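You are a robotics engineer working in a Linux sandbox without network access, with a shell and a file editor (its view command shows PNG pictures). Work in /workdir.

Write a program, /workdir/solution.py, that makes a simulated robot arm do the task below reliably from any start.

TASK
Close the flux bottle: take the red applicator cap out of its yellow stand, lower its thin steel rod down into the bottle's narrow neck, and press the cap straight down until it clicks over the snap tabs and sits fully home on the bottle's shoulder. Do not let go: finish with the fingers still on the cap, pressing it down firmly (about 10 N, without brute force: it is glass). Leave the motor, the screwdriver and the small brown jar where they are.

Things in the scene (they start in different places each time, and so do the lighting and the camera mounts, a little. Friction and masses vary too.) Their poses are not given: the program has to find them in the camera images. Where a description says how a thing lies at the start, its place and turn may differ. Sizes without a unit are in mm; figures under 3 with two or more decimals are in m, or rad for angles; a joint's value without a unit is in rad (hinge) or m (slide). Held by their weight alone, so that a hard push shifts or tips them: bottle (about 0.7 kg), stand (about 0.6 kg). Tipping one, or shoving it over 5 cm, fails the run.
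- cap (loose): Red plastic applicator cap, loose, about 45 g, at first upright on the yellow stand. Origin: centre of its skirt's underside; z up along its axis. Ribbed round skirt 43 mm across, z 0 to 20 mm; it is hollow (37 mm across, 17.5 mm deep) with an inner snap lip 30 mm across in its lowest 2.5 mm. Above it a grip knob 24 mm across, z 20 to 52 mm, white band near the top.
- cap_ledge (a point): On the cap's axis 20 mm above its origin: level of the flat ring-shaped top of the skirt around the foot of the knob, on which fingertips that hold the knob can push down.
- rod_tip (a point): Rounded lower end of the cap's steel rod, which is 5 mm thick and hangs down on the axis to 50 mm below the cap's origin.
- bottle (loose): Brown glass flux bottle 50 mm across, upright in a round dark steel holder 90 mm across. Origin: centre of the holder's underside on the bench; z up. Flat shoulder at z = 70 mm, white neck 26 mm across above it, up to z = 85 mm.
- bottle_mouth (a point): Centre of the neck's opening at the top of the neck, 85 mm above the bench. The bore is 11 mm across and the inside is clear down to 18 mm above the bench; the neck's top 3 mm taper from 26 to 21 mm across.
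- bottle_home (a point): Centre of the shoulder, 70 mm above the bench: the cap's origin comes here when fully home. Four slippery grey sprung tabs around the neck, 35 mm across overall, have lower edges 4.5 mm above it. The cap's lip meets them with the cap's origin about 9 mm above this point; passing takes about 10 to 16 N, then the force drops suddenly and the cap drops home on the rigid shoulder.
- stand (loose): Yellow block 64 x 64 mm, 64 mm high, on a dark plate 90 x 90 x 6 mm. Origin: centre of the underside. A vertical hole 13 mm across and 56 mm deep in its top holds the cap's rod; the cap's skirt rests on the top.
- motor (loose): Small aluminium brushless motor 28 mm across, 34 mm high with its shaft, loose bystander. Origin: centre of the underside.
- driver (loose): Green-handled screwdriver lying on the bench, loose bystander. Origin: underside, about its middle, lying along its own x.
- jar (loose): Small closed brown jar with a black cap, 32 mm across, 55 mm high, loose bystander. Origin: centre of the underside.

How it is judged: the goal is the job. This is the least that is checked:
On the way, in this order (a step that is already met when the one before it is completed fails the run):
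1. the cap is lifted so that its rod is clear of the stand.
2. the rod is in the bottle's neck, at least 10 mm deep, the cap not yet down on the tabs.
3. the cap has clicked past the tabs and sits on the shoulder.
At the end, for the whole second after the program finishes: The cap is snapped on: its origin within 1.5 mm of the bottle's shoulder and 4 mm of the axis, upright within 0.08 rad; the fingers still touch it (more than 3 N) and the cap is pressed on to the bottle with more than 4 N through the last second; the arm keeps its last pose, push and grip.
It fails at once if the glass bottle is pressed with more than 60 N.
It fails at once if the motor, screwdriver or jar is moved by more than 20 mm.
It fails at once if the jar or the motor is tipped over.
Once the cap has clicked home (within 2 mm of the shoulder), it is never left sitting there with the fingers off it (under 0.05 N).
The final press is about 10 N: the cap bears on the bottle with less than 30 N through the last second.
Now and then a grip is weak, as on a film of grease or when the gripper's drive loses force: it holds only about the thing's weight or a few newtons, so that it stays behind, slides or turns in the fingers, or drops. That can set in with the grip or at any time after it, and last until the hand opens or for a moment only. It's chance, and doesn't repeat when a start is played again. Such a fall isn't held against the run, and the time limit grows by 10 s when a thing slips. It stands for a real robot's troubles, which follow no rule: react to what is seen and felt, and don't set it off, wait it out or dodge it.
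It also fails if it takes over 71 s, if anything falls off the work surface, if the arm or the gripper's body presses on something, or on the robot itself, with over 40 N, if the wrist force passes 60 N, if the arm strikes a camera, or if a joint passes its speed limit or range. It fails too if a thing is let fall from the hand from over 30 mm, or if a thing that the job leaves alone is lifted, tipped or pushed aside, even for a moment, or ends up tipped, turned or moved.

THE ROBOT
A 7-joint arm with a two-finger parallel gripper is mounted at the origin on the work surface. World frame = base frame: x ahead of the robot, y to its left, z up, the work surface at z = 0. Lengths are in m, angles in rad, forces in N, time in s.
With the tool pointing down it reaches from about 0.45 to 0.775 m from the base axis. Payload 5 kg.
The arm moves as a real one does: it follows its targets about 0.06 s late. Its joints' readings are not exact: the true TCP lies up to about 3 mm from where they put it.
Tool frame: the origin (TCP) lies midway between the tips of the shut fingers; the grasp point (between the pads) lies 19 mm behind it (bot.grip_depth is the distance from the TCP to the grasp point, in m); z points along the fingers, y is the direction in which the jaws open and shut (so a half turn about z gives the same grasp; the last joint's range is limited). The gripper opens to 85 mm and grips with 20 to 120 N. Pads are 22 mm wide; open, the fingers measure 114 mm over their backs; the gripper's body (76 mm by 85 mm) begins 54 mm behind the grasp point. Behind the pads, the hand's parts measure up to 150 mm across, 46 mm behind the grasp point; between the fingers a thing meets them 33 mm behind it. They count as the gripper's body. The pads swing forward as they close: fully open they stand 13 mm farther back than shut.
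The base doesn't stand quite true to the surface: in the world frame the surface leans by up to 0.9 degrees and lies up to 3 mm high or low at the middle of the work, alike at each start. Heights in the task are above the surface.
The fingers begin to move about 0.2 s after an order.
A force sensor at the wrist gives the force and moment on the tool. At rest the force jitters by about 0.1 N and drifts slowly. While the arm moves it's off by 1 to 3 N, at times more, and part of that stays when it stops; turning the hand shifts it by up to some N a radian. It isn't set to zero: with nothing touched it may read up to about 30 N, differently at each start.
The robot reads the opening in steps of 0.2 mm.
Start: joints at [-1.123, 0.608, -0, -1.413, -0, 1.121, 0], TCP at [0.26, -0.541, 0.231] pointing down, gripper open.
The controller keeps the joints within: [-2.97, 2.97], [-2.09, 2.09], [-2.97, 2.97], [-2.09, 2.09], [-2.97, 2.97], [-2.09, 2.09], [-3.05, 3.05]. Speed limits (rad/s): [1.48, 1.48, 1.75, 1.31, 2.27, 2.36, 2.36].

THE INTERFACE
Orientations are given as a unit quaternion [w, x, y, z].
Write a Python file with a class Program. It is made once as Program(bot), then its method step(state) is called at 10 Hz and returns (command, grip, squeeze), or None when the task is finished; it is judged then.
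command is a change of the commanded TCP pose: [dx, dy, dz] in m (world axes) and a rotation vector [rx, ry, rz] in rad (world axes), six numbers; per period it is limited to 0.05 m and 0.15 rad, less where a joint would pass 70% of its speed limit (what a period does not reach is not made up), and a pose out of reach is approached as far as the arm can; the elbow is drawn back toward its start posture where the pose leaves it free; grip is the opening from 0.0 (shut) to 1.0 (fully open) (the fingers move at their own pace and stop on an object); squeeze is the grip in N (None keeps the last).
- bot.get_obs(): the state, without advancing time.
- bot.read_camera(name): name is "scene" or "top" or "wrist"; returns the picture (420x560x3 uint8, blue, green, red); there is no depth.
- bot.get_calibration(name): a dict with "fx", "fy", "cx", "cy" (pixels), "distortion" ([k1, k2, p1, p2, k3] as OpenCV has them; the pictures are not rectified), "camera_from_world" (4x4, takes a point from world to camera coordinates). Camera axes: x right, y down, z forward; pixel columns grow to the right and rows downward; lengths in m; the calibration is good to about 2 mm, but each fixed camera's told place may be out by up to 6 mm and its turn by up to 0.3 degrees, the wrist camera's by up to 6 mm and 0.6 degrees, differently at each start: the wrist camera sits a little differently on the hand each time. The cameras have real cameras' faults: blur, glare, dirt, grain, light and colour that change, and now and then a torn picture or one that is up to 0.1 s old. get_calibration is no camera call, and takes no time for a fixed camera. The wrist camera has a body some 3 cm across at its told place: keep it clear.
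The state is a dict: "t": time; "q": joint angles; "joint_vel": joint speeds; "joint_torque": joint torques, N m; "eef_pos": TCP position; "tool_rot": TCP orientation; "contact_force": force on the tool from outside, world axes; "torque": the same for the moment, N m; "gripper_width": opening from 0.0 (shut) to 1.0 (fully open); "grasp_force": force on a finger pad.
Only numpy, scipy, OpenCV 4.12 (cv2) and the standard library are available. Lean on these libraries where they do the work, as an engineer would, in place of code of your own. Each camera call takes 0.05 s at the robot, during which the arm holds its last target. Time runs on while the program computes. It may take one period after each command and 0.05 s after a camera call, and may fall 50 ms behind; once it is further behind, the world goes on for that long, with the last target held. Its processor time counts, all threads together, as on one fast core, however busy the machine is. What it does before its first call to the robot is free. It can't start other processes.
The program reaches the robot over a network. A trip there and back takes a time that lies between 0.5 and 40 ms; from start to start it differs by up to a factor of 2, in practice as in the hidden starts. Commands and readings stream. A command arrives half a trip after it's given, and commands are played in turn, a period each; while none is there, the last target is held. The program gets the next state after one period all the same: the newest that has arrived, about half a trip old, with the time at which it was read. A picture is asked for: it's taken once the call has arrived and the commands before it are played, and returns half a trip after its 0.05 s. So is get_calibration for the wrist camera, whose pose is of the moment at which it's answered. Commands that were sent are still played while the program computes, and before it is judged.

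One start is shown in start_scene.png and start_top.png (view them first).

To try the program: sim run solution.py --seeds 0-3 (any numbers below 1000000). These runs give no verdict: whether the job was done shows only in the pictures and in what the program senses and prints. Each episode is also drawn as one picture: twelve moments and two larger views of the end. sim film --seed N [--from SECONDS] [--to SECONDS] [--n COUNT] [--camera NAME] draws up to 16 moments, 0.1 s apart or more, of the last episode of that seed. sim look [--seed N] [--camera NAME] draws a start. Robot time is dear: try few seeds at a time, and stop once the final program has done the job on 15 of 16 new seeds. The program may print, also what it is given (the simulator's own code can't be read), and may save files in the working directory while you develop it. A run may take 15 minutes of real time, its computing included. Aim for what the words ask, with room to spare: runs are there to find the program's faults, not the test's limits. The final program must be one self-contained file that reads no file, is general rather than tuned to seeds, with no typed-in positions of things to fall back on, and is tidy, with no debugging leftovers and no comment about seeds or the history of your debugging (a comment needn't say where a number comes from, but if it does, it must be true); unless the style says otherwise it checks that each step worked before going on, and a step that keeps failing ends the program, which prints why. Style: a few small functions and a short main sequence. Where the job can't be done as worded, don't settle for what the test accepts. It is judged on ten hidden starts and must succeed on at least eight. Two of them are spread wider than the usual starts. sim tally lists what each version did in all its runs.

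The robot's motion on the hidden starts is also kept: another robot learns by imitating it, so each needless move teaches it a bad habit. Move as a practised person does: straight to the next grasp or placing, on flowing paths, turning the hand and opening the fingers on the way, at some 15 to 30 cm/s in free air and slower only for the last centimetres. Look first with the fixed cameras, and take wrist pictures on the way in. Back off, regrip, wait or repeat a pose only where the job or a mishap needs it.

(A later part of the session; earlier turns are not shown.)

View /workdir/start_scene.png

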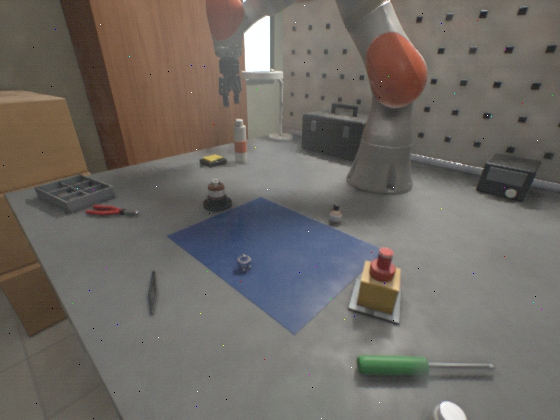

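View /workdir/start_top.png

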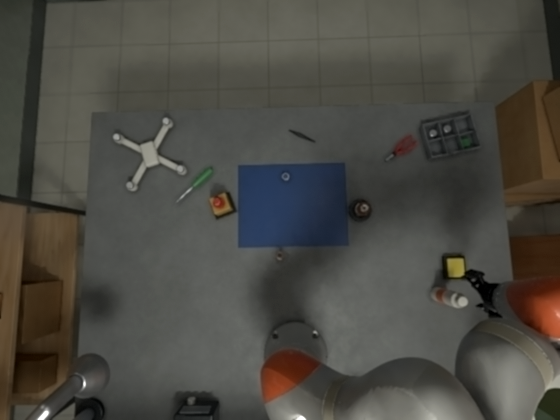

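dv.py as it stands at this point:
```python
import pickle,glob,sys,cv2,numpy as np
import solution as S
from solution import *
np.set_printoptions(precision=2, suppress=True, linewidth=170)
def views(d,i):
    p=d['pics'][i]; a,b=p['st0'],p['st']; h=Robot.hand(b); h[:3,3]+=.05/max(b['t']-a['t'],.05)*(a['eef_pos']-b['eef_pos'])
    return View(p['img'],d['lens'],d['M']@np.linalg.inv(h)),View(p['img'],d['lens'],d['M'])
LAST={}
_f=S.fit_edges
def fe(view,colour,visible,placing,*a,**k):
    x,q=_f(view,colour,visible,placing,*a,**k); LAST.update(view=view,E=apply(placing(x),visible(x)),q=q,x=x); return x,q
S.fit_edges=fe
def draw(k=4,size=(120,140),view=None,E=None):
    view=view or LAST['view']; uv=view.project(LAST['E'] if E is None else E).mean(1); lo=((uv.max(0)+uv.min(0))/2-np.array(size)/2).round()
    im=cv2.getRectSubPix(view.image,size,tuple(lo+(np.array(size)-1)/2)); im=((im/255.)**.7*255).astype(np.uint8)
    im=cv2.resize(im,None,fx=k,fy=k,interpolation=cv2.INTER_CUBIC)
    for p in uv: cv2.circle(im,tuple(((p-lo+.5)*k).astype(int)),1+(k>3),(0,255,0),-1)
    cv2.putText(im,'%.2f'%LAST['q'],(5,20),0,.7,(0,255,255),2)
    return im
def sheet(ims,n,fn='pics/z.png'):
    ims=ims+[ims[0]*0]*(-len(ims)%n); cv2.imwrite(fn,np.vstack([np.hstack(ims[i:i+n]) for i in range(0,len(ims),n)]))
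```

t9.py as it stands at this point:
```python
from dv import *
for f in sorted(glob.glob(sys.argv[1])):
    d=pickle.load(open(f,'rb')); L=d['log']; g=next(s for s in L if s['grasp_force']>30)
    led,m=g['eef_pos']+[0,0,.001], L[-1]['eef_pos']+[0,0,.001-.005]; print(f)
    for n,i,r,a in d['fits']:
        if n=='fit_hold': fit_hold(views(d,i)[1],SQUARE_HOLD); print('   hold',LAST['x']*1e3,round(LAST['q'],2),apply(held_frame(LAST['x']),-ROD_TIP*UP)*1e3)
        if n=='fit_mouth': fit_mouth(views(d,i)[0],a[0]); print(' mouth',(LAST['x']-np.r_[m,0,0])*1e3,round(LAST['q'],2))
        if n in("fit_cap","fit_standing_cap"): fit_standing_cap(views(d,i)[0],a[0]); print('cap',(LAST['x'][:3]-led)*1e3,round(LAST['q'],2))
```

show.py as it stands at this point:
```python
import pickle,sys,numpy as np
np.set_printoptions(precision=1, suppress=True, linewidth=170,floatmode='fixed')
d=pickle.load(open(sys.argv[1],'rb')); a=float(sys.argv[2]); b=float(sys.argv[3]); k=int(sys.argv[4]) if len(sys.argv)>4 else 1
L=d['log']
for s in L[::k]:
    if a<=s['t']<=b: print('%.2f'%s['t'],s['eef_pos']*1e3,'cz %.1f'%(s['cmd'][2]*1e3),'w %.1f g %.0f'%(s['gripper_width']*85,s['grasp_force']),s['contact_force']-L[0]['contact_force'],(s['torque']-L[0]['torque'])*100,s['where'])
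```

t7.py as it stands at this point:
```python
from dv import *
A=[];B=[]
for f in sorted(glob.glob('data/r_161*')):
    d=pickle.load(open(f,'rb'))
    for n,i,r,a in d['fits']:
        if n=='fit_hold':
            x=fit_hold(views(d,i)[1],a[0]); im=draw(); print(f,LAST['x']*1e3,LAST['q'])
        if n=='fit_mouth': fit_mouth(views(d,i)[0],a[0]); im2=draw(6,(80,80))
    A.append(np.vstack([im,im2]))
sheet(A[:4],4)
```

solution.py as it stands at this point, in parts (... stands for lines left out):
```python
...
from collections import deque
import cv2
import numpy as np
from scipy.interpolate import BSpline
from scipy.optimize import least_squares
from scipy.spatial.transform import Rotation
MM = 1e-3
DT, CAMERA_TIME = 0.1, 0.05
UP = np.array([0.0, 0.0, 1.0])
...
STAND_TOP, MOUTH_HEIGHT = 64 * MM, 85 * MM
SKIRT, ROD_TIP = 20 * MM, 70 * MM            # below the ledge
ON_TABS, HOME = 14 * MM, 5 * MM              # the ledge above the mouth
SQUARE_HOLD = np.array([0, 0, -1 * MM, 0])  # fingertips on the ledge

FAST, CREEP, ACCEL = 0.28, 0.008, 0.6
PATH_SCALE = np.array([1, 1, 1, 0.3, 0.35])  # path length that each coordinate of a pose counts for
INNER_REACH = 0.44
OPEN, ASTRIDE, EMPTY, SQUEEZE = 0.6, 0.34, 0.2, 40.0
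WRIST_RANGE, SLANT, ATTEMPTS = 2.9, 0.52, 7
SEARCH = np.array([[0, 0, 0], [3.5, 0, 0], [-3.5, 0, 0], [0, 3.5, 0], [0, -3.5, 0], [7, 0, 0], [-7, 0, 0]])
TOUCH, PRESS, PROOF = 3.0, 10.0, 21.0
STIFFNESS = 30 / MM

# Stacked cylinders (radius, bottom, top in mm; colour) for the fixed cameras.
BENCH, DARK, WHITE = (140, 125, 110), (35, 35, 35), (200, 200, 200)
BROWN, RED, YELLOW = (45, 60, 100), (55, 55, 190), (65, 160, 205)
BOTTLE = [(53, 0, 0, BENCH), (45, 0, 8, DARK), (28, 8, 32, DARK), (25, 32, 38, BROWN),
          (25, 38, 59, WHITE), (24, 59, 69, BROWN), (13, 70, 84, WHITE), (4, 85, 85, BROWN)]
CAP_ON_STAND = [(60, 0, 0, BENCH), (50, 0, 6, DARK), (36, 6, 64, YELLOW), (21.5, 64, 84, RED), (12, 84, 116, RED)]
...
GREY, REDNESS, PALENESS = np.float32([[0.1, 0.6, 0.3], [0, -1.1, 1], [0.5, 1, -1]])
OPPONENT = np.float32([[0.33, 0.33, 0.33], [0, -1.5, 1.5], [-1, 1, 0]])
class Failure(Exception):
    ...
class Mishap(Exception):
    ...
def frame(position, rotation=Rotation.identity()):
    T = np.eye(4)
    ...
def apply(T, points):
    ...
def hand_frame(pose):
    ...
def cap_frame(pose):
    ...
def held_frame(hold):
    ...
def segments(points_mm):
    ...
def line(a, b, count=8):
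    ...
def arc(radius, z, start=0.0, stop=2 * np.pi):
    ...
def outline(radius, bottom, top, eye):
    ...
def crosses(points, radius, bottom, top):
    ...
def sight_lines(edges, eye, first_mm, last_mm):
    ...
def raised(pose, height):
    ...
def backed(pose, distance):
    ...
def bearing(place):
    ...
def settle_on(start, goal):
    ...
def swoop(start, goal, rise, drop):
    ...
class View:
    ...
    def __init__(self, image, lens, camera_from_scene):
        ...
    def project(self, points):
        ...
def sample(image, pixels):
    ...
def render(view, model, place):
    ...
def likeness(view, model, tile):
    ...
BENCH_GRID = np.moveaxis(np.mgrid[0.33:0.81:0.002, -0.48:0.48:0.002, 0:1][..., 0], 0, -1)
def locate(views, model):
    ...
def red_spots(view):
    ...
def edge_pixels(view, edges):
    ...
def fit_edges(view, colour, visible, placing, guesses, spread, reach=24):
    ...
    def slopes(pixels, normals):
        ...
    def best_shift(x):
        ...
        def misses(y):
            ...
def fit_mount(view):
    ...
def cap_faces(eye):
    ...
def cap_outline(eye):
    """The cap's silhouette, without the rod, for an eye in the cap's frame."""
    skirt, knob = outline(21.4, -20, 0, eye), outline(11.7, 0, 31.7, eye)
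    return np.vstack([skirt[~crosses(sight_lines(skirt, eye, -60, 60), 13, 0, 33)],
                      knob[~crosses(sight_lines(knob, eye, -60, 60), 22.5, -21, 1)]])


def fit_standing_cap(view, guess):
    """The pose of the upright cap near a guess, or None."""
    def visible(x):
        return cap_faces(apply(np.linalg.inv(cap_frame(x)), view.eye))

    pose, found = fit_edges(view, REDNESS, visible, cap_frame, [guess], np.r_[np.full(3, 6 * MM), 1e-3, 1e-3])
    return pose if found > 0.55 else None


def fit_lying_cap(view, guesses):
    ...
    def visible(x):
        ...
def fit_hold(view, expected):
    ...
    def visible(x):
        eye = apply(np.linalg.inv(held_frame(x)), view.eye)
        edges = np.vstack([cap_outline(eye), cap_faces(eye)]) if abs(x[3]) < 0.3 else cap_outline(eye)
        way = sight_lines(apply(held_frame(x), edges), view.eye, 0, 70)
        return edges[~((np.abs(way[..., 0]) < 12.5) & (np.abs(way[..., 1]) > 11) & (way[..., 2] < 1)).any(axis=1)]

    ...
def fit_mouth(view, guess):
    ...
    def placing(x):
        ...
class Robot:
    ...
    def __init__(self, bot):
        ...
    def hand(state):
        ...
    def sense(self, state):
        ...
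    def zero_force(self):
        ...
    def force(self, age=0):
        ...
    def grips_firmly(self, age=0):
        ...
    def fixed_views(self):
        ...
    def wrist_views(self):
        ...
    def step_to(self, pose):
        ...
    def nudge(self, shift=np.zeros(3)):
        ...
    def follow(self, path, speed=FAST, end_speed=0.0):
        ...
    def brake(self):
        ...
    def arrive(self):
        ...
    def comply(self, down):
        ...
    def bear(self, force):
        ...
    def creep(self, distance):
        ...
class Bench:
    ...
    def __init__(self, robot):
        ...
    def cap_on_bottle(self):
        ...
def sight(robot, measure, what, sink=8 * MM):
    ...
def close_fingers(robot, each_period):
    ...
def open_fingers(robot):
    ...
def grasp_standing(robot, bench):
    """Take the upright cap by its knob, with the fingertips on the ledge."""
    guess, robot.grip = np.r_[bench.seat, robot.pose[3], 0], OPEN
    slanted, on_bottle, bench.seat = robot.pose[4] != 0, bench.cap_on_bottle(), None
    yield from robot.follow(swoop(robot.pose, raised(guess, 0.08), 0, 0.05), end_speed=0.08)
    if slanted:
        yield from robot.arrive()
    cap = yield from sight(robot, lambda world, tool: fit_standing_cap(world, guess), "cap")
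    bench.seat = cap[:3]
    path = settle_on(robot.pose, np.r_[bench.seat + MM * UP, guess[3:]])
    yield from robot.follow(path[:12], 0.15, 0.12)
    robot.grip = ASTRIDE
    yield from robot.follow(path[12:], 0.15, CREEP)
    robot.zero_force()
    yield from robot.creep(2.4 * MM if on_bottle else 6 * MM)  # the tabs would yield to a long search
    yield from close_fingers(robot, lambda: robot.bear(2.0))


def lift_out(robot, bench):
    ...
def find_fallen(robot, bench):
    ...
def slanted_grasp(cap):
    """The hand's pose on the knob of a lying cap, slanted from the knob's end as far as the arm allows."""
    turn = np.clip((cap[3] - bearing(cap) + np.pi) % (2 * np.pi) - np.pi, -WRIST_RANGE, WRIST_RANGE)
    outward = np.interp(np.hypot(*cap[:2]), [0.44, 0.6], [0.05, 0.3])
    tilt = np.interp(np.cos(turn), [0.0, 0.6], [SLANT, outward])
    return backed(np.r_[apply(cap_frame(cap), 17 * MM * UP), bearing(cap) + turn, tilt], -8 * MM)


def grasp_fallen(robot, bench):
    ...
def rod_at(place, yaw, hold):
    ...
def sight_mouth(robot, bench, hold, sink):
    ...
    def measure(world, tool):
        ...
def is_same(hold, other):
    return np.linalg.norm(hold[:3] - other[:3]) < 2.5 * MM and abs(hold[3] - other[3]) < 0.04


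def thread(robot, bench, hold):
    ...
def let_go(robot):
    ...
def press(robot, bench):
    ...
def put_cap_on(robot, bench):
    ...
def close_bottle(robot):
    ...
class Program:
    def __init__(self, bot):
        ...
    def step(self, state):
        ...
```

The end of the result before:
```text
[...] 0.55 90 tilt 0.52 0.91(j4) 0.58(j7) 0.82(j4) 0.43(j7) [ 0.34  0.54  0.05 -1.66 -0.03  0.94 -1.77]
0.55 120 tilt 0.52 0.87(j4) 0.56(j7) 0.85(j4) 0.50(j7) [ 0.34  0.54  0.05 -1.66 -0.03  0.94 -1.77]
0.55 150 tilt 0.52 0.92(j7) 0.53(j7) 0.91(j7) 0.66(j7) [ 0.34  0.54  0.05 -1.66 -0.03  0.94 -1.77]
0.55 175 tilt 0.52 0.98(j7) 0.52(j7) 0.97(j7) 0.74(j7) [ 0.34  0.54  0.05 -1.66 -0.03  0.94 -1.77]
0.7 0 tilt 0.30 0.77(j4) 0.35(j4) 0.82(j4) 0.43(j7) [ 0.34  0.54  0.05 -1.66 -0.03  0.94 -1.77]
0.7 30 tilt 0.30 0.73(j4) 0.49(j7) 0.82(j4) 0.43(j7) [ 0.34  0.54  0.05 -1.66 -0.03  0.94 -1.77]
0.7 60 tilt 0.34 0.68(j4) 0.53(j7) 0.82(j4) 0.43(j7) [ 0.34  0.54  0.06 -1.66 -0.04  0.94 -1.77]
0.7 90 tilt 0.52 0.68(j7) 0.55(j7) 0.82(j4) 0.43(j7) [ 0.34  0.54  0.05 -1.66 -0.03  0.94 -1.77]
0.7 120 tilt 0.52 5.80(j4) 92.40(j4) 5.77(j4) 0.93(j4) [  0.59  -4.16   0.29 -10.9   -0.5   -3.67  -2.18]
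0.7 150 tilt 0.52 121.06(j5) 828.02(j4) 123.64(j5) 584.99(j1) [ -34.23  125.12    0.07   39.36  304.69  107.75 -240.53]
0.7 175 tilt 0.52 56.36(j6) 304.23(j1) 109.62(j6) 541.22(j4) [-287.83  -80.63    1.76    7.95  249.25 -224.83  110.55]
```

```bash
cd /workdir; cat > t11.py <<'E'
from dv import *
np.set_printoptions(precision=1)
for f in sorted(glob.glob(sys.argv[1])):
    d=pickle.load(open(f,'rb')); L=d['log']; g=next(s for s in L if s['grasp_force']>30)
    n,i,r,a=[x for x in d['fits'] if x[0] in('fit_cap','fit_standing_cap')][-1]
    c=apply(np.linalg.inv(Robot.hand(g)),fit_standing_cap(views(d,i)[0],a[0])[:3])
    n,i,r,a=[x for x in d['fits'] if x[0]=='fit_hold'][0]
    v=views(d,i)[1]; T=held_frame(np.array([c[0],0,-.001,-.009])); eye=apply(np.linalg.inv(T),v.eye); fa=np.arctan2(eye[1],eye[0]); out=[]
    for E in (arc(21.4,-20,fa-.6,fa+.6),arc(21.25,0,fa-.6,fa+.6),arc(11.1,32,fa-.6,fa+.6),arc(11.1,32,fa+2.6,fa+3.7),arc(11.1,32,fa+1.2,fa+1.9),arc(21.4,-20,fa-1.2,fa-.7),arc(21.4,-20,fa+.7,fa+1.2)):
        p,nn=edge_pixels(v,apply(T,E)); st=np.arange(-6,6.1,.25); ch=cv2.GaussianBlur(v.image@REDNESS,(0,0),1.5)
        pr=sample(ch,p[:,None]+st[:,None]*nn[:,None]).mean(0); out.append(-st[np.gradient(pr).argmax()])
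    print(c*1e3,np.array(out))
E
python3 t11.py 'data/r_161*'
```

```text
[ 0.6 -0.2 -0.5] [-1.2  2.   4.8 -0.8 -5.8 -0.2 -0. ]
[ 0.5  0.  -2.5] [ 0.8  2.5  6.  -4.8 -5.5 -1.5 -0.5]
[ 0.5 -0.1 -1.2] [-1.2  1.2  4.2 -1.2  0.5 -1.  -1. ]
[ 0.7 -0.3 -1.6] [-1.2 -0.   2.8  0.2 -4.2 -1.5 -0.5]
[ 0.3 -0.  -0.2] [ 0.2  2.   3.5 -1.2 -6.  -3.8 -0.8]
[ 0.5 -0.1  0.4] [-6.   3.   5.8 -2.5 -6.  -1.2  0.2]
```

```bash
cd /workdir; python3 - <<'E'
s=open('solution.py').read()
s=s.replace('''        edges = np.vstack([cap_outline(eye), cap_faces(eye)]) if abs(x[3]) < 0.3 else cap_outline(eye)
''','''        edges, near = cap_outline(eye), (bearing(eye) - 1.2, bearing(eye) + 1.2)
        if abs(x[3]) < 0.5:  # seen from above, the ledge's rim and the white band show too
            edges = np.vstack([edges, arc(21.7, 0, *near), arc(12.2, 30, *near)])
''')
s=s.replace("outline(21.4, -20, 0, eye), outline(11.7, 0, 31.7, eye)","outline(21.1, -20, 0, eye), outline(11.3, 0, 31.7, eye)")
s=s.replace('''    outward = np.interp(np.hypot(*cap[:2]), [0.44, 0.6], [0.05, 0.3])
    tilt = np.interp(np.cos(turn), [0.0, 0.6], [SLANT, outward])
    return backed(np.r_[apply(cap_frame(cap), 17 * MM * UP), bearing(cap) + turn, tilt], -8 * MM)
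''','''    for tilt in np.linspace(SLANT, 0, 14):
        grasp = backed(np.r_[apply(cap_frame(cap), 17 * MM * UP), bearing(cap) + turn, tilt], -8 * MM)
        reach = [np.linalg.norm(backed(grasp, HAND_LENGTH + back)[:3] - SHOULDER) for back in (0, 0.09)]
        if 0.425 < min(reach) and max(reach) < 0.795 and tilt * np.cos(turn) < 0.3:
            break
    return grasp
''')
s=s.replace("WRIST_RANGE, SLANT,","SHOULDER, HAND_LENGTH = 0.36 * UP, 0.3\nWRIST_RANGE, SLANT,")
s=s.replace("abs(hold[3] - other[3]) < 0.04","abs(hold[3] - other[3]) < 0.05")
open('solution.py','w').write(s)
E
python3 t9.py 'data/r_161*' | grep hold; python3 ik.py
cat solution.py harness.txt > dev.py; sim run dev.py --seeds 6-11
```

```text
   hold [ 0.24  0.15  0.84 21.58] 0.66 [ 1.75  0.15 70.83]
   hold [ 0.47  0.02  0.32 21.6 ] 0.69 [ 1.98  0.02 70.3 ]
   hold [-0.38 -0.08  3.28 10.9 ] 0.8 [ 0.38 -0.08 73.27]
   hold [-0.41 -0.05  3.46 13.36] 0.75 [ 0.53 -0.05 73.45]
   hold [-0.    0.36  0.7  13.63] 0.75 [ 0.95  0.36 70.7 ]
   hold [ 0.11  0.35  0.5  12.82] 0.72 [ 1.01  0.35 70.49]
   hold [-0.15  0.2   0.3  13.71] 0.8 [ 0.81  0.2  70.29]
   hold [-0.09  0.19  0.4  17.44] 0.75 [ 1.13  0.19 70.39]
   hold [-0.01  0.39  1.05 25.76] 0.75 [ 1.79  0.39 71.02]
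   hold [-0.07  0.48  1.16 24.74] 0.74 [ 1.66  0.48 71.14]
   hold [ 1.23  0.3  -0.21  6.56] 0.71 [ 1.68  0.3  69.79]
   hold [ 1.27  0.38 -0.15  8.88] 0.66 [ 1.9   0.38 69.85]
0.45 0 tilt 0.00 0.97(j4) 0.38(j2) 0.96(j4) 0.42(j7) [ 0.33  0.54  0.06 -1.66 -0.04  0.94 -1.77]
0.45 30 tilt 0.00 0.97(j4) 0.38(j2) 0.96(j4) 0.42(j7) [ 0.33  0.54  0.06 -1.66 -0.04  0.94 -1.77]
0.45 60 tilt 0.08 0.98(j4) 0.44(j7) 0.96(j4) 0.43(j7) [ 0.34  0.54  0.06 -1.66 -0.04  0.94 -1.77]
0.45 90 tilt 0.52 1.05(j4) 0.61(j7) 0.91(j4) 0.46(j1) [ 0.34  0.54  0.05 -1.66 -0.03  0.94 -1.77]
0.45 120 tilt 0.52 1.01(j4) 0.59(j7) 0.90(j4) 0.52(j7) [ 0.34  0.54  0.05 -1.66 -0.03  0.94 -1.77]
0.45 150 tilt 0.52 0.99(j4) 0.57(j7) 0.93(j7) 0.68(j7) [ 0.34  0.54  0.05 -1.66 -0.03  0.94 -1.77]
0.45 175 tilt 0.52 0.99(j7) 0.55(j7) 0.98(j7) 0.75(j7) [ 0.34  0.54  0.05 -1.66 -0.03  0.94 -1.77]
0.55 0 tilt 0.28 0.98(j4) 0.37(j2) 0.94(j4) 0.43(j7) [ 0.34  0.54  0.05 -1.66 -0.03  0.94 -1.77]
0.55 30 tilt 0.32 0.97(j4) 0.52(j7) 0.93(j4) 0.43(j7) [ 0.34  0.54  0.06 -1.66 -0.04  0.94 -1.77]
0.55 60 tilt 0.52 0.96(j4) 0.58(j1) 0.89(j4) 0.43(j7) [ 0.34  0.54  0.05 -1.66 -0.03  0.94 -1.77]
0.55 90 tilt 0.52 0.91(j4) 0.58(j7) 0.82(j4) 0.43(j7) [ 0.34  0.54  0.05 -1.66 -0.03  0.94 -1.77]
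0.55 120 tilt 0.52 0.87(j4) 0.56(j7) 0.85(j4) 0.50(j7) [ 0.34  0.54  0.05 -1.66 -0.03  0.94 -1.77]
0.55 150 tilt 0.52 0.92(j7) 0.53(j7) 0.91(j7) 0.66(j7) [ 0.34  0.54  0.05 -1.66 -0.03  0.94 -1.77]
0.55 175 tilt 0.52 0.98(j7) 0.52(j7) 0.97(j7) 0.74(j7) [ 0.34  0.54  0.05 -1.66 -0.03  0.94 -1.77]
0.7 0 tilt 0.28 0.75(j4) 0.35(j7) 0.82(j4) 0.43(j7) [ 0.34  0.54  0.05 -1.66 -0.03  0.94 -1.77]
0.7 30 tilt 0.32 0.74(j4) 0.49(j7) 0.82(j4) 0.43(j7) [ 0.34  0.54  0.06 -1.66 -0.04  0.94 -1.77]
0.7 60 tilt 0.52 0.74(j4) 0.59(j7) 0.82(j4) 0.43(j7) [ 0.34  0.54  0.05 -1.66 -0.03  0.94 -1.77]
0.7 90 tilt 0.52 0.68(j7) 0.55(j7) 0.82(j4) 0.43(j7) [ 0.34  0.54  0.05 -1.66 -0.03  0.94 -1.77]
0.7 120 tilt 0.36 0.76(j7) 0.49(j4) 0.82(j4) 0.78(j4) [ 0.34  0.54  0.05 -1.66 -0.03  0.94 -1.77]
0.7 150 tilt 0.20 0.88(j7) 0.43(j7) 0.88(j7) 0.96(j4) [ 0.34  0.54  0.06 -1.66 -0.04  0.94 -1.77]
0.7 175 tilt 0.20 0.96(j7) 0.43(j7) 0.96(j7) 1.03(j4) [ 0.34  0.54  0.06 -1.66 -0.04  0.94 -1.77]
seed 6: ran (15.76 s, 0.41 s of it while the program computed)
  peaks (forces smoothed over 0.04 s; joint_speed as a share of its limit): {'wrist_N': 15.12, 'joint_speed': 0.42}
  printed:
    The cap is home and pressed down.
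    /workdir/data/r_16732019.pkl
seed 7: ran (14.46 s, 0.51 s of it while the program computed)
  peaks (forces smoothed over 0.04 s; joint_speed as a share of its limit): {'wrist_N': 20.12, 'joint_speed': 0.33}
  printed:
    The cap is home and pressed down.
    /workdir/data/r_16730990.pkl
seed 8: ran (14.59 s, 0.43 s of it while the program computed)
  peaks (forces smoothed over 0.04 s; joint_speed as a share of its limit): {'wrist_N': 24.19, 'joint_speed': 0.42}
  printed:
    The cap is home and pressed down.
    /workdir/data/r_16733965.pkl
seed 9: ran (15.32 s, 0.49 s of it while the program computed)
  peaks (forces smoothed over 0.04 s; joint_speed as a share of its limit): {'wrist_N': 33.2, 'joint_speed': 0.4}
  printed:
    The cap is home and pressed down.
    /workdir/data/r_16737861.pkl
seed 10: ran (15.65 s, 0.53 s of it while the program computed)
  peaks (forces smoothed over 0.04 s; joint_speed as a share of its limit): {'wrist_N': 19.19, 'joint_speed': 0.48}
  printed:
    The cap is home and pressed down.
    /workdir/data/r_16789980.pkl
seed 11: ran (16.63 s, 0.47 s of it while the program computed)
  peaks (forces smoothed over 0.04 s; joint_speed as a share of its limit): {'wrist_N': 20.98, 'joint_speed': 0.48}
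  printed:
    The cap is home and pressed down.
    /workdir/data/r_16791415.pkl
seed 6 drawn, picture: /workdir/pics/film_36_6.png
seed 7 drawn, picture: /workdir/pics/film_36_7.png
seed 8 drawn, picture: /workdir/pics/film_36_8.png
seed 9 drawn, picture: /workdir/pics/film_36_9.png
seed 10 drawn, picture: /workdir/pics/film_36_10.png
seed 11 drawn, picture: /workdir/pics/film_36_11.png
6 run
```

```bash
cd /workdir; sed -i 's/outline(21.1, -20, 0, eye), outline(11.3, 0, 31.7, eye)/outline(21.2, -20, 0, eye), outline(11.5, 0, 31.7, eye)/' solution.py; python3 t9.py 'data/r_167*'; python3 show.py data/r_16737861.pkl 3 20 | cut -c1-150 | grep -v 'thread/follow.*xx' | awk 'NR<22 || NR>44'
```

View /workdir/pics/film_36_9.png

```text
data/r_16730990.pkl
cap [-0.23  0.13  0.52] 0.99
cap [-0.14 -0.    1.07] 1.0
 mouth [-0.11  0.74 -2.17  1.44 36.91] 0.78
   hold [-0.58  0.2   1.22 18.01] 0.65 [ 0.68  0.2  71.21]
 mouth [ 0.05  0.63 -2.87  7.54 40.06] 0.73
   hold [-0.79  0.29  1.48 15.8 ] 0.69 [ 0.32  0.29 71.47]
data/r_16732019.pkl
cap [-0.1  -0.06  1.53] 0.82
cap [-0.25  0.02  0.55] 0.92
 mouth [ 0.39  0.39  0.49  5.36 -2.15] 0.76
   hold [-0.57  0.03  0.29  3.89] 0.73 [-0.3   0.03 70.29]
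 mouth [  0.16   0.59  -0.2   -1.25 -11.75] 0.75
   hold [-0.45 -0.05  0.21  8.22] 0.72 [ 0.13 -0.05 70.21]
data/r_16733965.pkl
cap [-0.16  0.01  0.02] 0.96
cap [-0.13 -0.06  0.  ] 0.97
 mouth [ -0.26  -0.14  -1.62  13.93 -10.83] 0.77
   hold [-0.58  0.3   1.06 21.36] 0.67 [ 0.92  0.3  71.05]
 mouth [ -0.4    0.08  -2.95   1.69 -16.27] 0.78
   hold [-0.68  0.3   1.09 17.24] 0.7 [ 0.52  0.3  71.08]
data/r_16737861.pkl
cap [-0.02  0.    0.38] 0.96
cap [0.06 0.07 0.57] 0.96
 mouth [  0.12   0.75  -0.91 -16.15   6.16] 0.92
   hold [-1.06  0.2   0.13 14.36] 0.75 [-0.05  0.2  70.12]
 mouth [  0.12   0.68  -0.56 -15.79   2.84] 0.94
   hold [-1.04  0.2   0.23 15.67] 0.79 [ 0.05  0.2  70.22]
data/r_16789980.pkl
cap [-0.09  0.02  0.08] 0.95
cap [-0.16 -0.03  0.07] 0.93
 mouth [ 0.27  0.39 -3.06 18.8   9.64] 0.98
   hold [-1.23  0.28  1.74 18.72] 0.84 [ 0.08  0.28 71.73]
 mouth [0.3  0.28 0.99 7.51 7.77] 0.89
   hold [-1.1   0.25  1.53 18.56] 0.78 [ 0.19  0.25 71.51]
 mouth [0.14 0.38 0.47 3.73 8.57] 0.91
   hold [-1.06  0.28  1.54 20.46] 0.75 [ 0.37  0.28 71.52]
data/r_16791415.pkl
cap [-0.18 -0.1  -1.44] 0.96
cap [-0.1   0.04 -1.41] 0.9
 mouth [-0.3  -0.14  0.33 19.63 -6.44] 0.87
   hold [0.16 0.48 0.7  0.26] 0.73 [ 0.18  0.48 70.7 ]
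 mouth [-0.09 -0.24  1.34 23.17 -3.58] 0.86
   hold [0.09 0.44 0.86 4.06] 0.7 [ 0.37  0.44 70.86]
3.09 [ 468.8 -246.8  122.3] cz 103.4 w 51.1 g 0 [-0.6 -0.6 -0.5] [-1.0 -0.3  1.0] put_cap_on/grasp_standing/follow
3.19 [ 468.7 -247.5  110.2] cz 95.4 w 51.1 g 0 [ 0.2 -0.5 -0.4] [-0.5  0.1  1.4] put_cap_on/grasp_standing/follow
3.29 [ 468.6 -247.4   99.6] cz 91.3 w 51.1 g 0 [-0.5 -0.3 -0.5] [0.4 0.2 1.6] put_cap_on/grasp_standing/follow
3.39 [ 468.5 -247.4   93.4] cz 89.8 w 39.0 g 0 [ 0.1 -0.5 -0.5] [0.7 0.2 2.2] put_cap_on/grasp_standing/follow
3.49 [ 468.5 -247.4   90.5] cz 88.4 w 29.0 g 0 [-0.2 -0.3 -0.7] [-0.3 -0.0  1.3] put_cap_on/grasp_standing/follow
3.59 [ 468.6 -247.4   89.1] cz 86.9 w 28.8 g 0 [ 0.3 -0.1 -0.6] [ 1.0 -0.3  1.7] put_cap_on/grasp_standing/follow
3.69 [ 468.6 -247.5   87.7] cz 86.1 w 28.8 g 0 [-0.1 -0.2 -0.4] [ 0.7 -0.7  2.3] put_cap_on/grasp_standing/creep/comply/nudge
3.79 [ 468.6 -247.4   86.5] cz 85.3 w 28.8 g 0 [-0.0 -0.5 -0.6] [0.7 0.5 1.6] put_cap_on/grasp_standing/creep/comply/nudge
3.89 [ 468.6 -247.5   85.7] cz 84.5 w 28.8 g 0 [ 0.1 -0.5 -0.6] [-0.6 -0.1  0.2] put_cap_on/grasp_standing/creep/comply/nudge
3.99 [ 468.6 -247.4   84.9] cz 83.7 w 28.8 g 0 [ 0.3  0.1 -0.5] [-0.7  0.9  0.7] put_cap_on/grasp_standing/creep/comply/nudge
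4.09 [ 468.6 -247.4   84.1] cz 82.9 w 28.8 g 1 [-0.1  0.3  1.4] [-3.2 11.3  0.0] put_cap_on/grasp_standing/creep/comply/nudge
4.19 [ 468.7 -247.5   83.7] cz 83.7 w 28.8 g 15 [-5.9  3.5 29.6] [ 47.2 178.4  -5.0] put_cap_on/grasp_standing/creep/nudge
4.29 [ 468.6 -247.5   83.8] cz 84.0 w 28.8 g 10 [-5.2  2.8 19.8] [ 38.4 144.2  -6.0] put_cap_on/grasp_standing/close_fingers/bear/comply/nudge
4.39 [ 468.6 -247.4   84.0] cz 84.0 w 28.8 g 3 [-0.9  0.3  5.3] [-0.5 26.5  1.6] put_cap_on/grasp_standing/close_fingers/bear/comply/nudge
4.49 [ 468.5 -247.4   84.1] cz 84.0 w 28.8 g 1 [ 0.4 -0.4  1.9] [-16.2  -4.7   3.1] put_cap_on/grasp_standing/close_fingers/bear/comply/nudge
4.59 [ 468.6 -247.5   84.4] cz 89.9 w 22.8 g 40 [-1.3  0.4 14.3] [-2.3 48.8  1.4] put_cap_on
4.69 [ 468.3 -247.3   86.7] cz 101.7 w 22.8 g 39 [-0.1 -0.6 -1.6] [ 2.2 -0.1  0.0] put_cap_on
4.79 [ 468.2 -247.2   95.1] cz 119.4 w 22.8 g 39 [ 0.0 -0.2 -1.1] [-0.2 -1.0  1.8] put_cap_on
4.89 [ 468.3 -247.2  109.6] cz 139.0 w 22.8 g 39 [ 0.2  0.9 -0.9] [-0.6 -1.0  2.5] put_cap_on
4.99 [ 468.4 -247.3  128.3] cz 164.3 w 22.8 g 39 [-0.0 -0.8 -1.2] [ 1.2 -1.7  0.6] put_cap_on/thread/follow
5.09 [ 468.4 -246.8  150.4] cz 191.2 w 22.8 g 39 [ 0.4 -0.7 -1.2] [-0.7 -0.9  1.9] put_cap_on/thread/follow
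7.49 [543.6 314.0 230.8] cz 219.0 w 22.8 g 39 [-0.9 -0.2 -1.2] [3.7 0.9 1.2] put_cap_on/thread/follow
7.59 [543.9 315.7 223.2] cz 211.0 w 22.8 g 39 [-0.8 -0.1 -1.0] [ 2.8 -0.3  0.7] put_cap_on/thread/sight_mouth/sight/nudge
7.75 [544.1 316.1 215.4] cz 197.5 w 22.8 g 39 [-0.3  0.2  0.2] [1.0 0.2 1.6] put_cap_on/thread/follow
7.91 [543.8 315.1 205.0] cz 183.3 w 22.8 g 39 [-0.0  0.2 -0.2] [ 2.3 -1.6  1.6] put_cap_on/thread/follow
8.01 [542.7 312.0 191.1] cz 172.7 w 22.8 g 39 [ 0.2 -0.3 -0.9] [ 1.7 -1.4  2.1] put_cap_on/thread/follow
8.11 [541.9 309.9 178.3] cz 166.4 w 22.8 g 39 [-1.0 -0.4 -1.2] [-1.1  1.7  1.0] put_cap_on/thread/follow
8.21 [541.8 309.8 169.6] cz 163.7 w 22.8 g 39 [ 0.1 -0.4 -1.4] [1.0 0.7 3.1] put_cap_on/thread/follow
8.31 [541.8 309.8 165.0] cz 162.2 w 22.8 g 39 [-0.2 -0.2 -0.9] [-0.0  1.3  2.3] put_cap_on/thread/follow
8.41 [541.9 309.9 162.9] cz 160.7 w 22.8 g 39 [-0.6 -0.0 -1.3] [1.3 0.3 1.9] put_cap_on/thread/follow
8.51 [541.9 309.9 161.5] cz 159.3 w 22.8 g 39 [-0.4 -0.2 -0.8] [1.2 0.3 3.7] put_cap_on/thread/follow
8.61 [541.9 309.9 160.0] cz 158.5 w 22.8 g 39 [-0.6  0.2 -1.0] [ 2.1 -0.9  2.5] put_cap_on/thread/creep/comply/nudge
8.71 [541.9 309.9 158.8] cz 157.7 w 22.8 g 39 [-0.4  0.4 -0.9] [0.7 0.1 1.9] put_cap_on/thread/creep/comply/nudge
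8.81 [541.9 309.9 158.1] cz 156.9 w 22.8 g 39 [ 0.0  0.2 -0.7] [1.1 0.1 2.0] put_cap_on/thread/creep/comply/nudge
8.91 [541.9 309.9 157.3] cz 156.1 w 22.8 g 39 [ 0.5  0.0 -0.7] [ 0.7  1.1 -0.5] put_cap_on/thread/creep/comply/nudge
9.01 [541.9 309.9 156.5] cz 155.3 w 22.8 g 39 [-0.1 -0.0 -1.3] [0.3 0.6 0.8] put_cap_on/thread/creep/comply/nudge
9.11 [541.9 309.9 155.7] cz 154.5 w 22.8 g 39 [-0.4 -0.3 -1.0] [0.6 0.1 0.5] put_cap_on/thread/creep/comply/nudge
9.21 [541.9 309.9 154.9] cz 153.7 w 22.8 g 39 [-0.1 -0.2 -0.3] [1.6 0.3 2.1] put_cap_on/thread/creep/comply/nudge
9.31 [541.9 309.9 154.1] cz 152.9 w 22.8 g 39 [-0.2 -0.1 -0.9] [ 1.4 -0.3  1.7] put_cap_on/thread/creep/comply/nudge
9.41 [541.9 309.9 153.3] cz 152.1 w 22.8 g 39 [-0.1  0.1 -1.0] [0.5 0.6 2.0] put_cap_on/thread/creep/comply/nudge
9.51 [541.9 309.9 152.5] cz 151.3 w 22.8 g 39 [-0.2 -0.5 -0.9] [-0.4  1.0 -0.0] put_cap_on/thread/creep/comply/nudge
9.61 [541.9 309.9 151.7] cz 150.5 w 22.8 g 39 [-0.5 -0.2 -0.7] [ 2.0 -0.2  0.7] put_cap_on/thread/creep/comply/nudge
9.71 [541.9 309.9 150.9] cz 149.7 w 22.8 g 39 [-0.3 -0.5 -0.6] [ 1.9 -0.3  2.2] put_cap_on/thread/creep/comply/nudge
9.81 [541.9 309.9 150.1] cz 148.9 w 22.8 g 39 [-0.2 -0.4 -0.5] [ 1.6 -1.0  2.1] put_cap_on/thread/creep/comply/nudge
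9.91 [541.9 309.9 149.3] cz 148.1 w 22.8 g 39 [ 0.0 -0.3 -0.5] [ 1.3 -0.3  0.8] put_cap_on/thread/creep/comply/nudge
10.01 [541.9 309.9 148.5] cz 141.4 w 22.8 g 39 [-0.4  0.2 -1.1] [-0.5  0.5  2.0] put_cap_on/thread/follow
10.11 [542.1 310.0 145.1] cz 133.5 w 22.8 g 39 [-0.5 -0.3  0.0] [ 1.3 -0.8  1.6] put_cap_on/thread/follow
10.21 [542.0 309.9 137.8] cz 125.6 w 22.8 g 39 [-0.4  0.2 -0.3] [1.5 1.1 1.7] put_cap_on/thread/follow
10.31 [541.9 309.9 129.9] cz 117.7 w 22.8 g 39 [ 0.3 -0.6 -1.0] [0.9 0.1 1.6] put_cap_on/thread/follow
10.41 [541.9 309.9 122.0] cz 110.9 w 22.8 g 39 [ 0.3 -0.0 -1.0] [1.2 0.0 1.1] put_cap_on/thread/follow
10.51 [541.9 309.9 114.5] cz 107.7 w 22.8 g 39 [-0.8 -0.1 -1.3] [1.1 0.1 0.8] put_cap_on/thread/follow
10.61 [541.8 309.8 109.2] cz 106.2 w 22.8 g 39 [-0.3 -0.0 -1.2] [1.2 1.2 1.3] put_cap_on/thread/follow
10.71 [541.9 309.9 106.9] cz 104.8 w 22.8 g 39 [-0.2 -0.4 -1.2] [ 1.9 -0.5  1.2] put_cap_on/thread/follow
10.81 [541.9 309.9 105.5] cz 103.3 w 22.8 g 39 [-0.2  0.0 -0.8] [1.4 0.1 1.0] put_cap_on/thread/follow
10.91 [541.9 309.9 104.0] cz 102.5 w 22.8 g 39 [ 0.1 -0.5 -0.7] [1.3 0.4 0.7] put_cap_on/press/comply/nudge
11.01 [541.9 309.9 102.8] cz 101.7 w 22.8 g 39 [-0.3  0.0 -1.1] [ 0.3 -0.3  0.6] put_cap_on/press/comply/nudge
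11.11 [541.9 309.9 102.1] cz 100.9 w 22.8 g 39 [-0.2  0.1 -0.6] [-0.1  0.7  1.4] put_cap_on/press/comply/nudge
11.21 [541.9 309.9 101.3] cz 100.1 w 22.8 g 39 [-0.3 -0.2 -1.0] [ 0.9 -0.7  1.2] put_cap_on/press/comply/nudge
11.31 [541.9 309.9 100.5] cz 99.3 w 22.8 g 39 [-0.5 -0.3 -0.6] [-0.4 -0.0  0.4] put_cap_on/press/comply/nudge
11.41 [541.9 309.8  99.7] cz 98.5 w 22.8 g 39 [-0.0 -0.8  0.1] [-15.0  -1.5   0.9] put_cap_on/press/comply/nudge
11.51 [542.0 309.8  98.9] cz 97.7 w 22.8 g 40 [ 0.2 -2.1  1.6] [-40.4  -7.2   1.8] put_cap_on/press/comply/nudge
11.61 [542.0 309.7  98.2] cz 96.9 w 22.8 g 40 [ 0.0 -2.8  3.0] [-54.9 -11.5   1.7] put_cap_on/press/comply/nudge
11.71 [542.1 309.7  97.4] cz 96.1 w 22.8 g 40 [-0.6 -2.3  4.8] [-48.4   5.0   0.9] put_cap_on/press/comply/nudge
11.81 [542.1 309.7  96.7] cz 95.3 w 22.8 g 41 [-0.6 -1.6  6.9] [-37.0   5.5   1.7] put_cap_on/press/comply/nudge
11.91 [542.2 309.6  96.0] cz 94.5 w 22.8 g 41 [-0.7 -2.0  8.7] [-35.1   7.0   1.9] put_cap_on/press/comply/nudge
12.01 [542.2 309.6  95.3] cz 93.7 w 22.8 g 41 [-0.4 -2.2  9.9] [-34.0   9.7   0.4] put_cap_on/press/comply/nudge
12.11 [542.2 309.6  94.5] cz 92.9 w 22.8 g 42 [-0.9 -1.6 11.3] [-33.3  11.6   1.3] put_cap_on/press/comply/nudge
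12.21 [542.1 309.5  93.5] cz 92.1 w 22.8 g 40 [-0.1 -1.6  1.9] [-21.7  -7.9  -0.2] put_cap_on/press/comply/nudge
12.31 [542.0 309.4  92.6] cz 91.3 w 22.8 g 40 [ 0.3 -0.9  0.7] [-16.5  -9.5   2.8] put_cap_on/press/comply/nudge
12.41 [541.8 309.3  91.5] cz 91.1 w 22.8 g 41 [-1.5 -0.4 -5.5] [-5.6 18.8 -0.8] put_cap_on/press/bear/comply/nudge
12.51 [541.8 309.3  91.0] cz 90.9 w 22.8 g 41 [-0.8 -1.0 -2.6] [-13.2   9.9   0.5] put_cap_on/press/bear/comply/nudge
12.61 [541.8 309.3  90.8] cz 90.7 w 22.8 g 41 [-1.0 -1.0 -1.5] [-14.4  18.3   0.1] put_cap_on/press/bear/comply/nudge
12.71 [541.8 309.3  90.7] cz 90.6 w 22.8 g 42 [-0.9 -1.1 -0.5] [-16.0  19.3   1.1] put_cap_on/press/bear/comply/nudge
12.81 [541.8 309.3  90.6] cz 90.4 w 22.8 g 42 [-1.3 -1.1 -0.2] [-15.9  18.1   1.8] put_cap_on/press/bear/comply/nudge
12.91 [541.8 309.3  90.5] cz 90.3 w 22.8 g 42 [-1.0 -1.2 -0.1] [-15.3  17.8   0.6] put_cap_on/press/bear/comply/nudge
13.01 [541.8 309.2  90.3] cz 90.2 w 22.8 g 42 [-0.9 -1.1 -0.3] [-13.2  16.4   1.0] put_cap_on/press/bear/comply/nudge
13.11 [541.8 309.2  90.2] cz 90.0 w 22.8 g 42 [-0.9 -1.1 -0.2] [-13.0  16.4   2.1] put_cap_on/press/bear/comply/nudge
13.21 [541.8 309.2  90.1] cz 89.9 w 22.8 g 42 [-1.3 -1.5  2.7] [-18.4  29.6   0.5] put_cap_on/press/bear/comply/nudge
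13.31 [541.8 309.2  90.1] cz 89.9 w 22.8 g 43 [-1.5 -1.6  4.7] [-21.5  41.2   1.1] put_cap_on/press/bear/comply/nudge
13.41 [541.8 309.2  90.0] cz 89.8 w 22.8 g 43 [-1.8 -1.3  6.0] [-18.9  45.2   1.4] put_cap_on/press/bear/comply/nudge
13.51 [541.8 309.2  90.0] cz 89.8 w 22.8 g 43 [-1.7 -1.3  6.8] [-15.4  44.4   0.7] put_cap_on/press/bear/comply/nudge
13.61 [541.8 309.2  90.0] cz 89.8 w 22.8 g 43 [-1.5 -1.1  7.4] [-13.3  42.1   0.5] put_cap_on/press/bear/comply/nudge
13.71 [541.8 309.2  90.0] cz 89.7 w 22.8 g 43 [-1.4 -0.9  7.5] [-8.6 41.1  1.5] put_cap_on/press/bear/comply/nudge
13.81 [541.8 309.2  90.0] cz 89.7 w 22.8 g 43 [-1.4 -0.8  8.2] [-7.9 39.5 -1.4] put_cap_on/press/bear/comply/nudge
13.91 [541.8 309.2  90.0] cz 89.7 w 22.8 g 43 [-1.3 -0.7  8.3] [-5.7 37.5  0.5] put_cap_on/press/bear/comply/nudge
14.01 [541.8 309.2  90.0] cz 89.7 w 22.8 g 43 [-1.2 -0.7  8.3] [-3.9 37.1  0.5]
```

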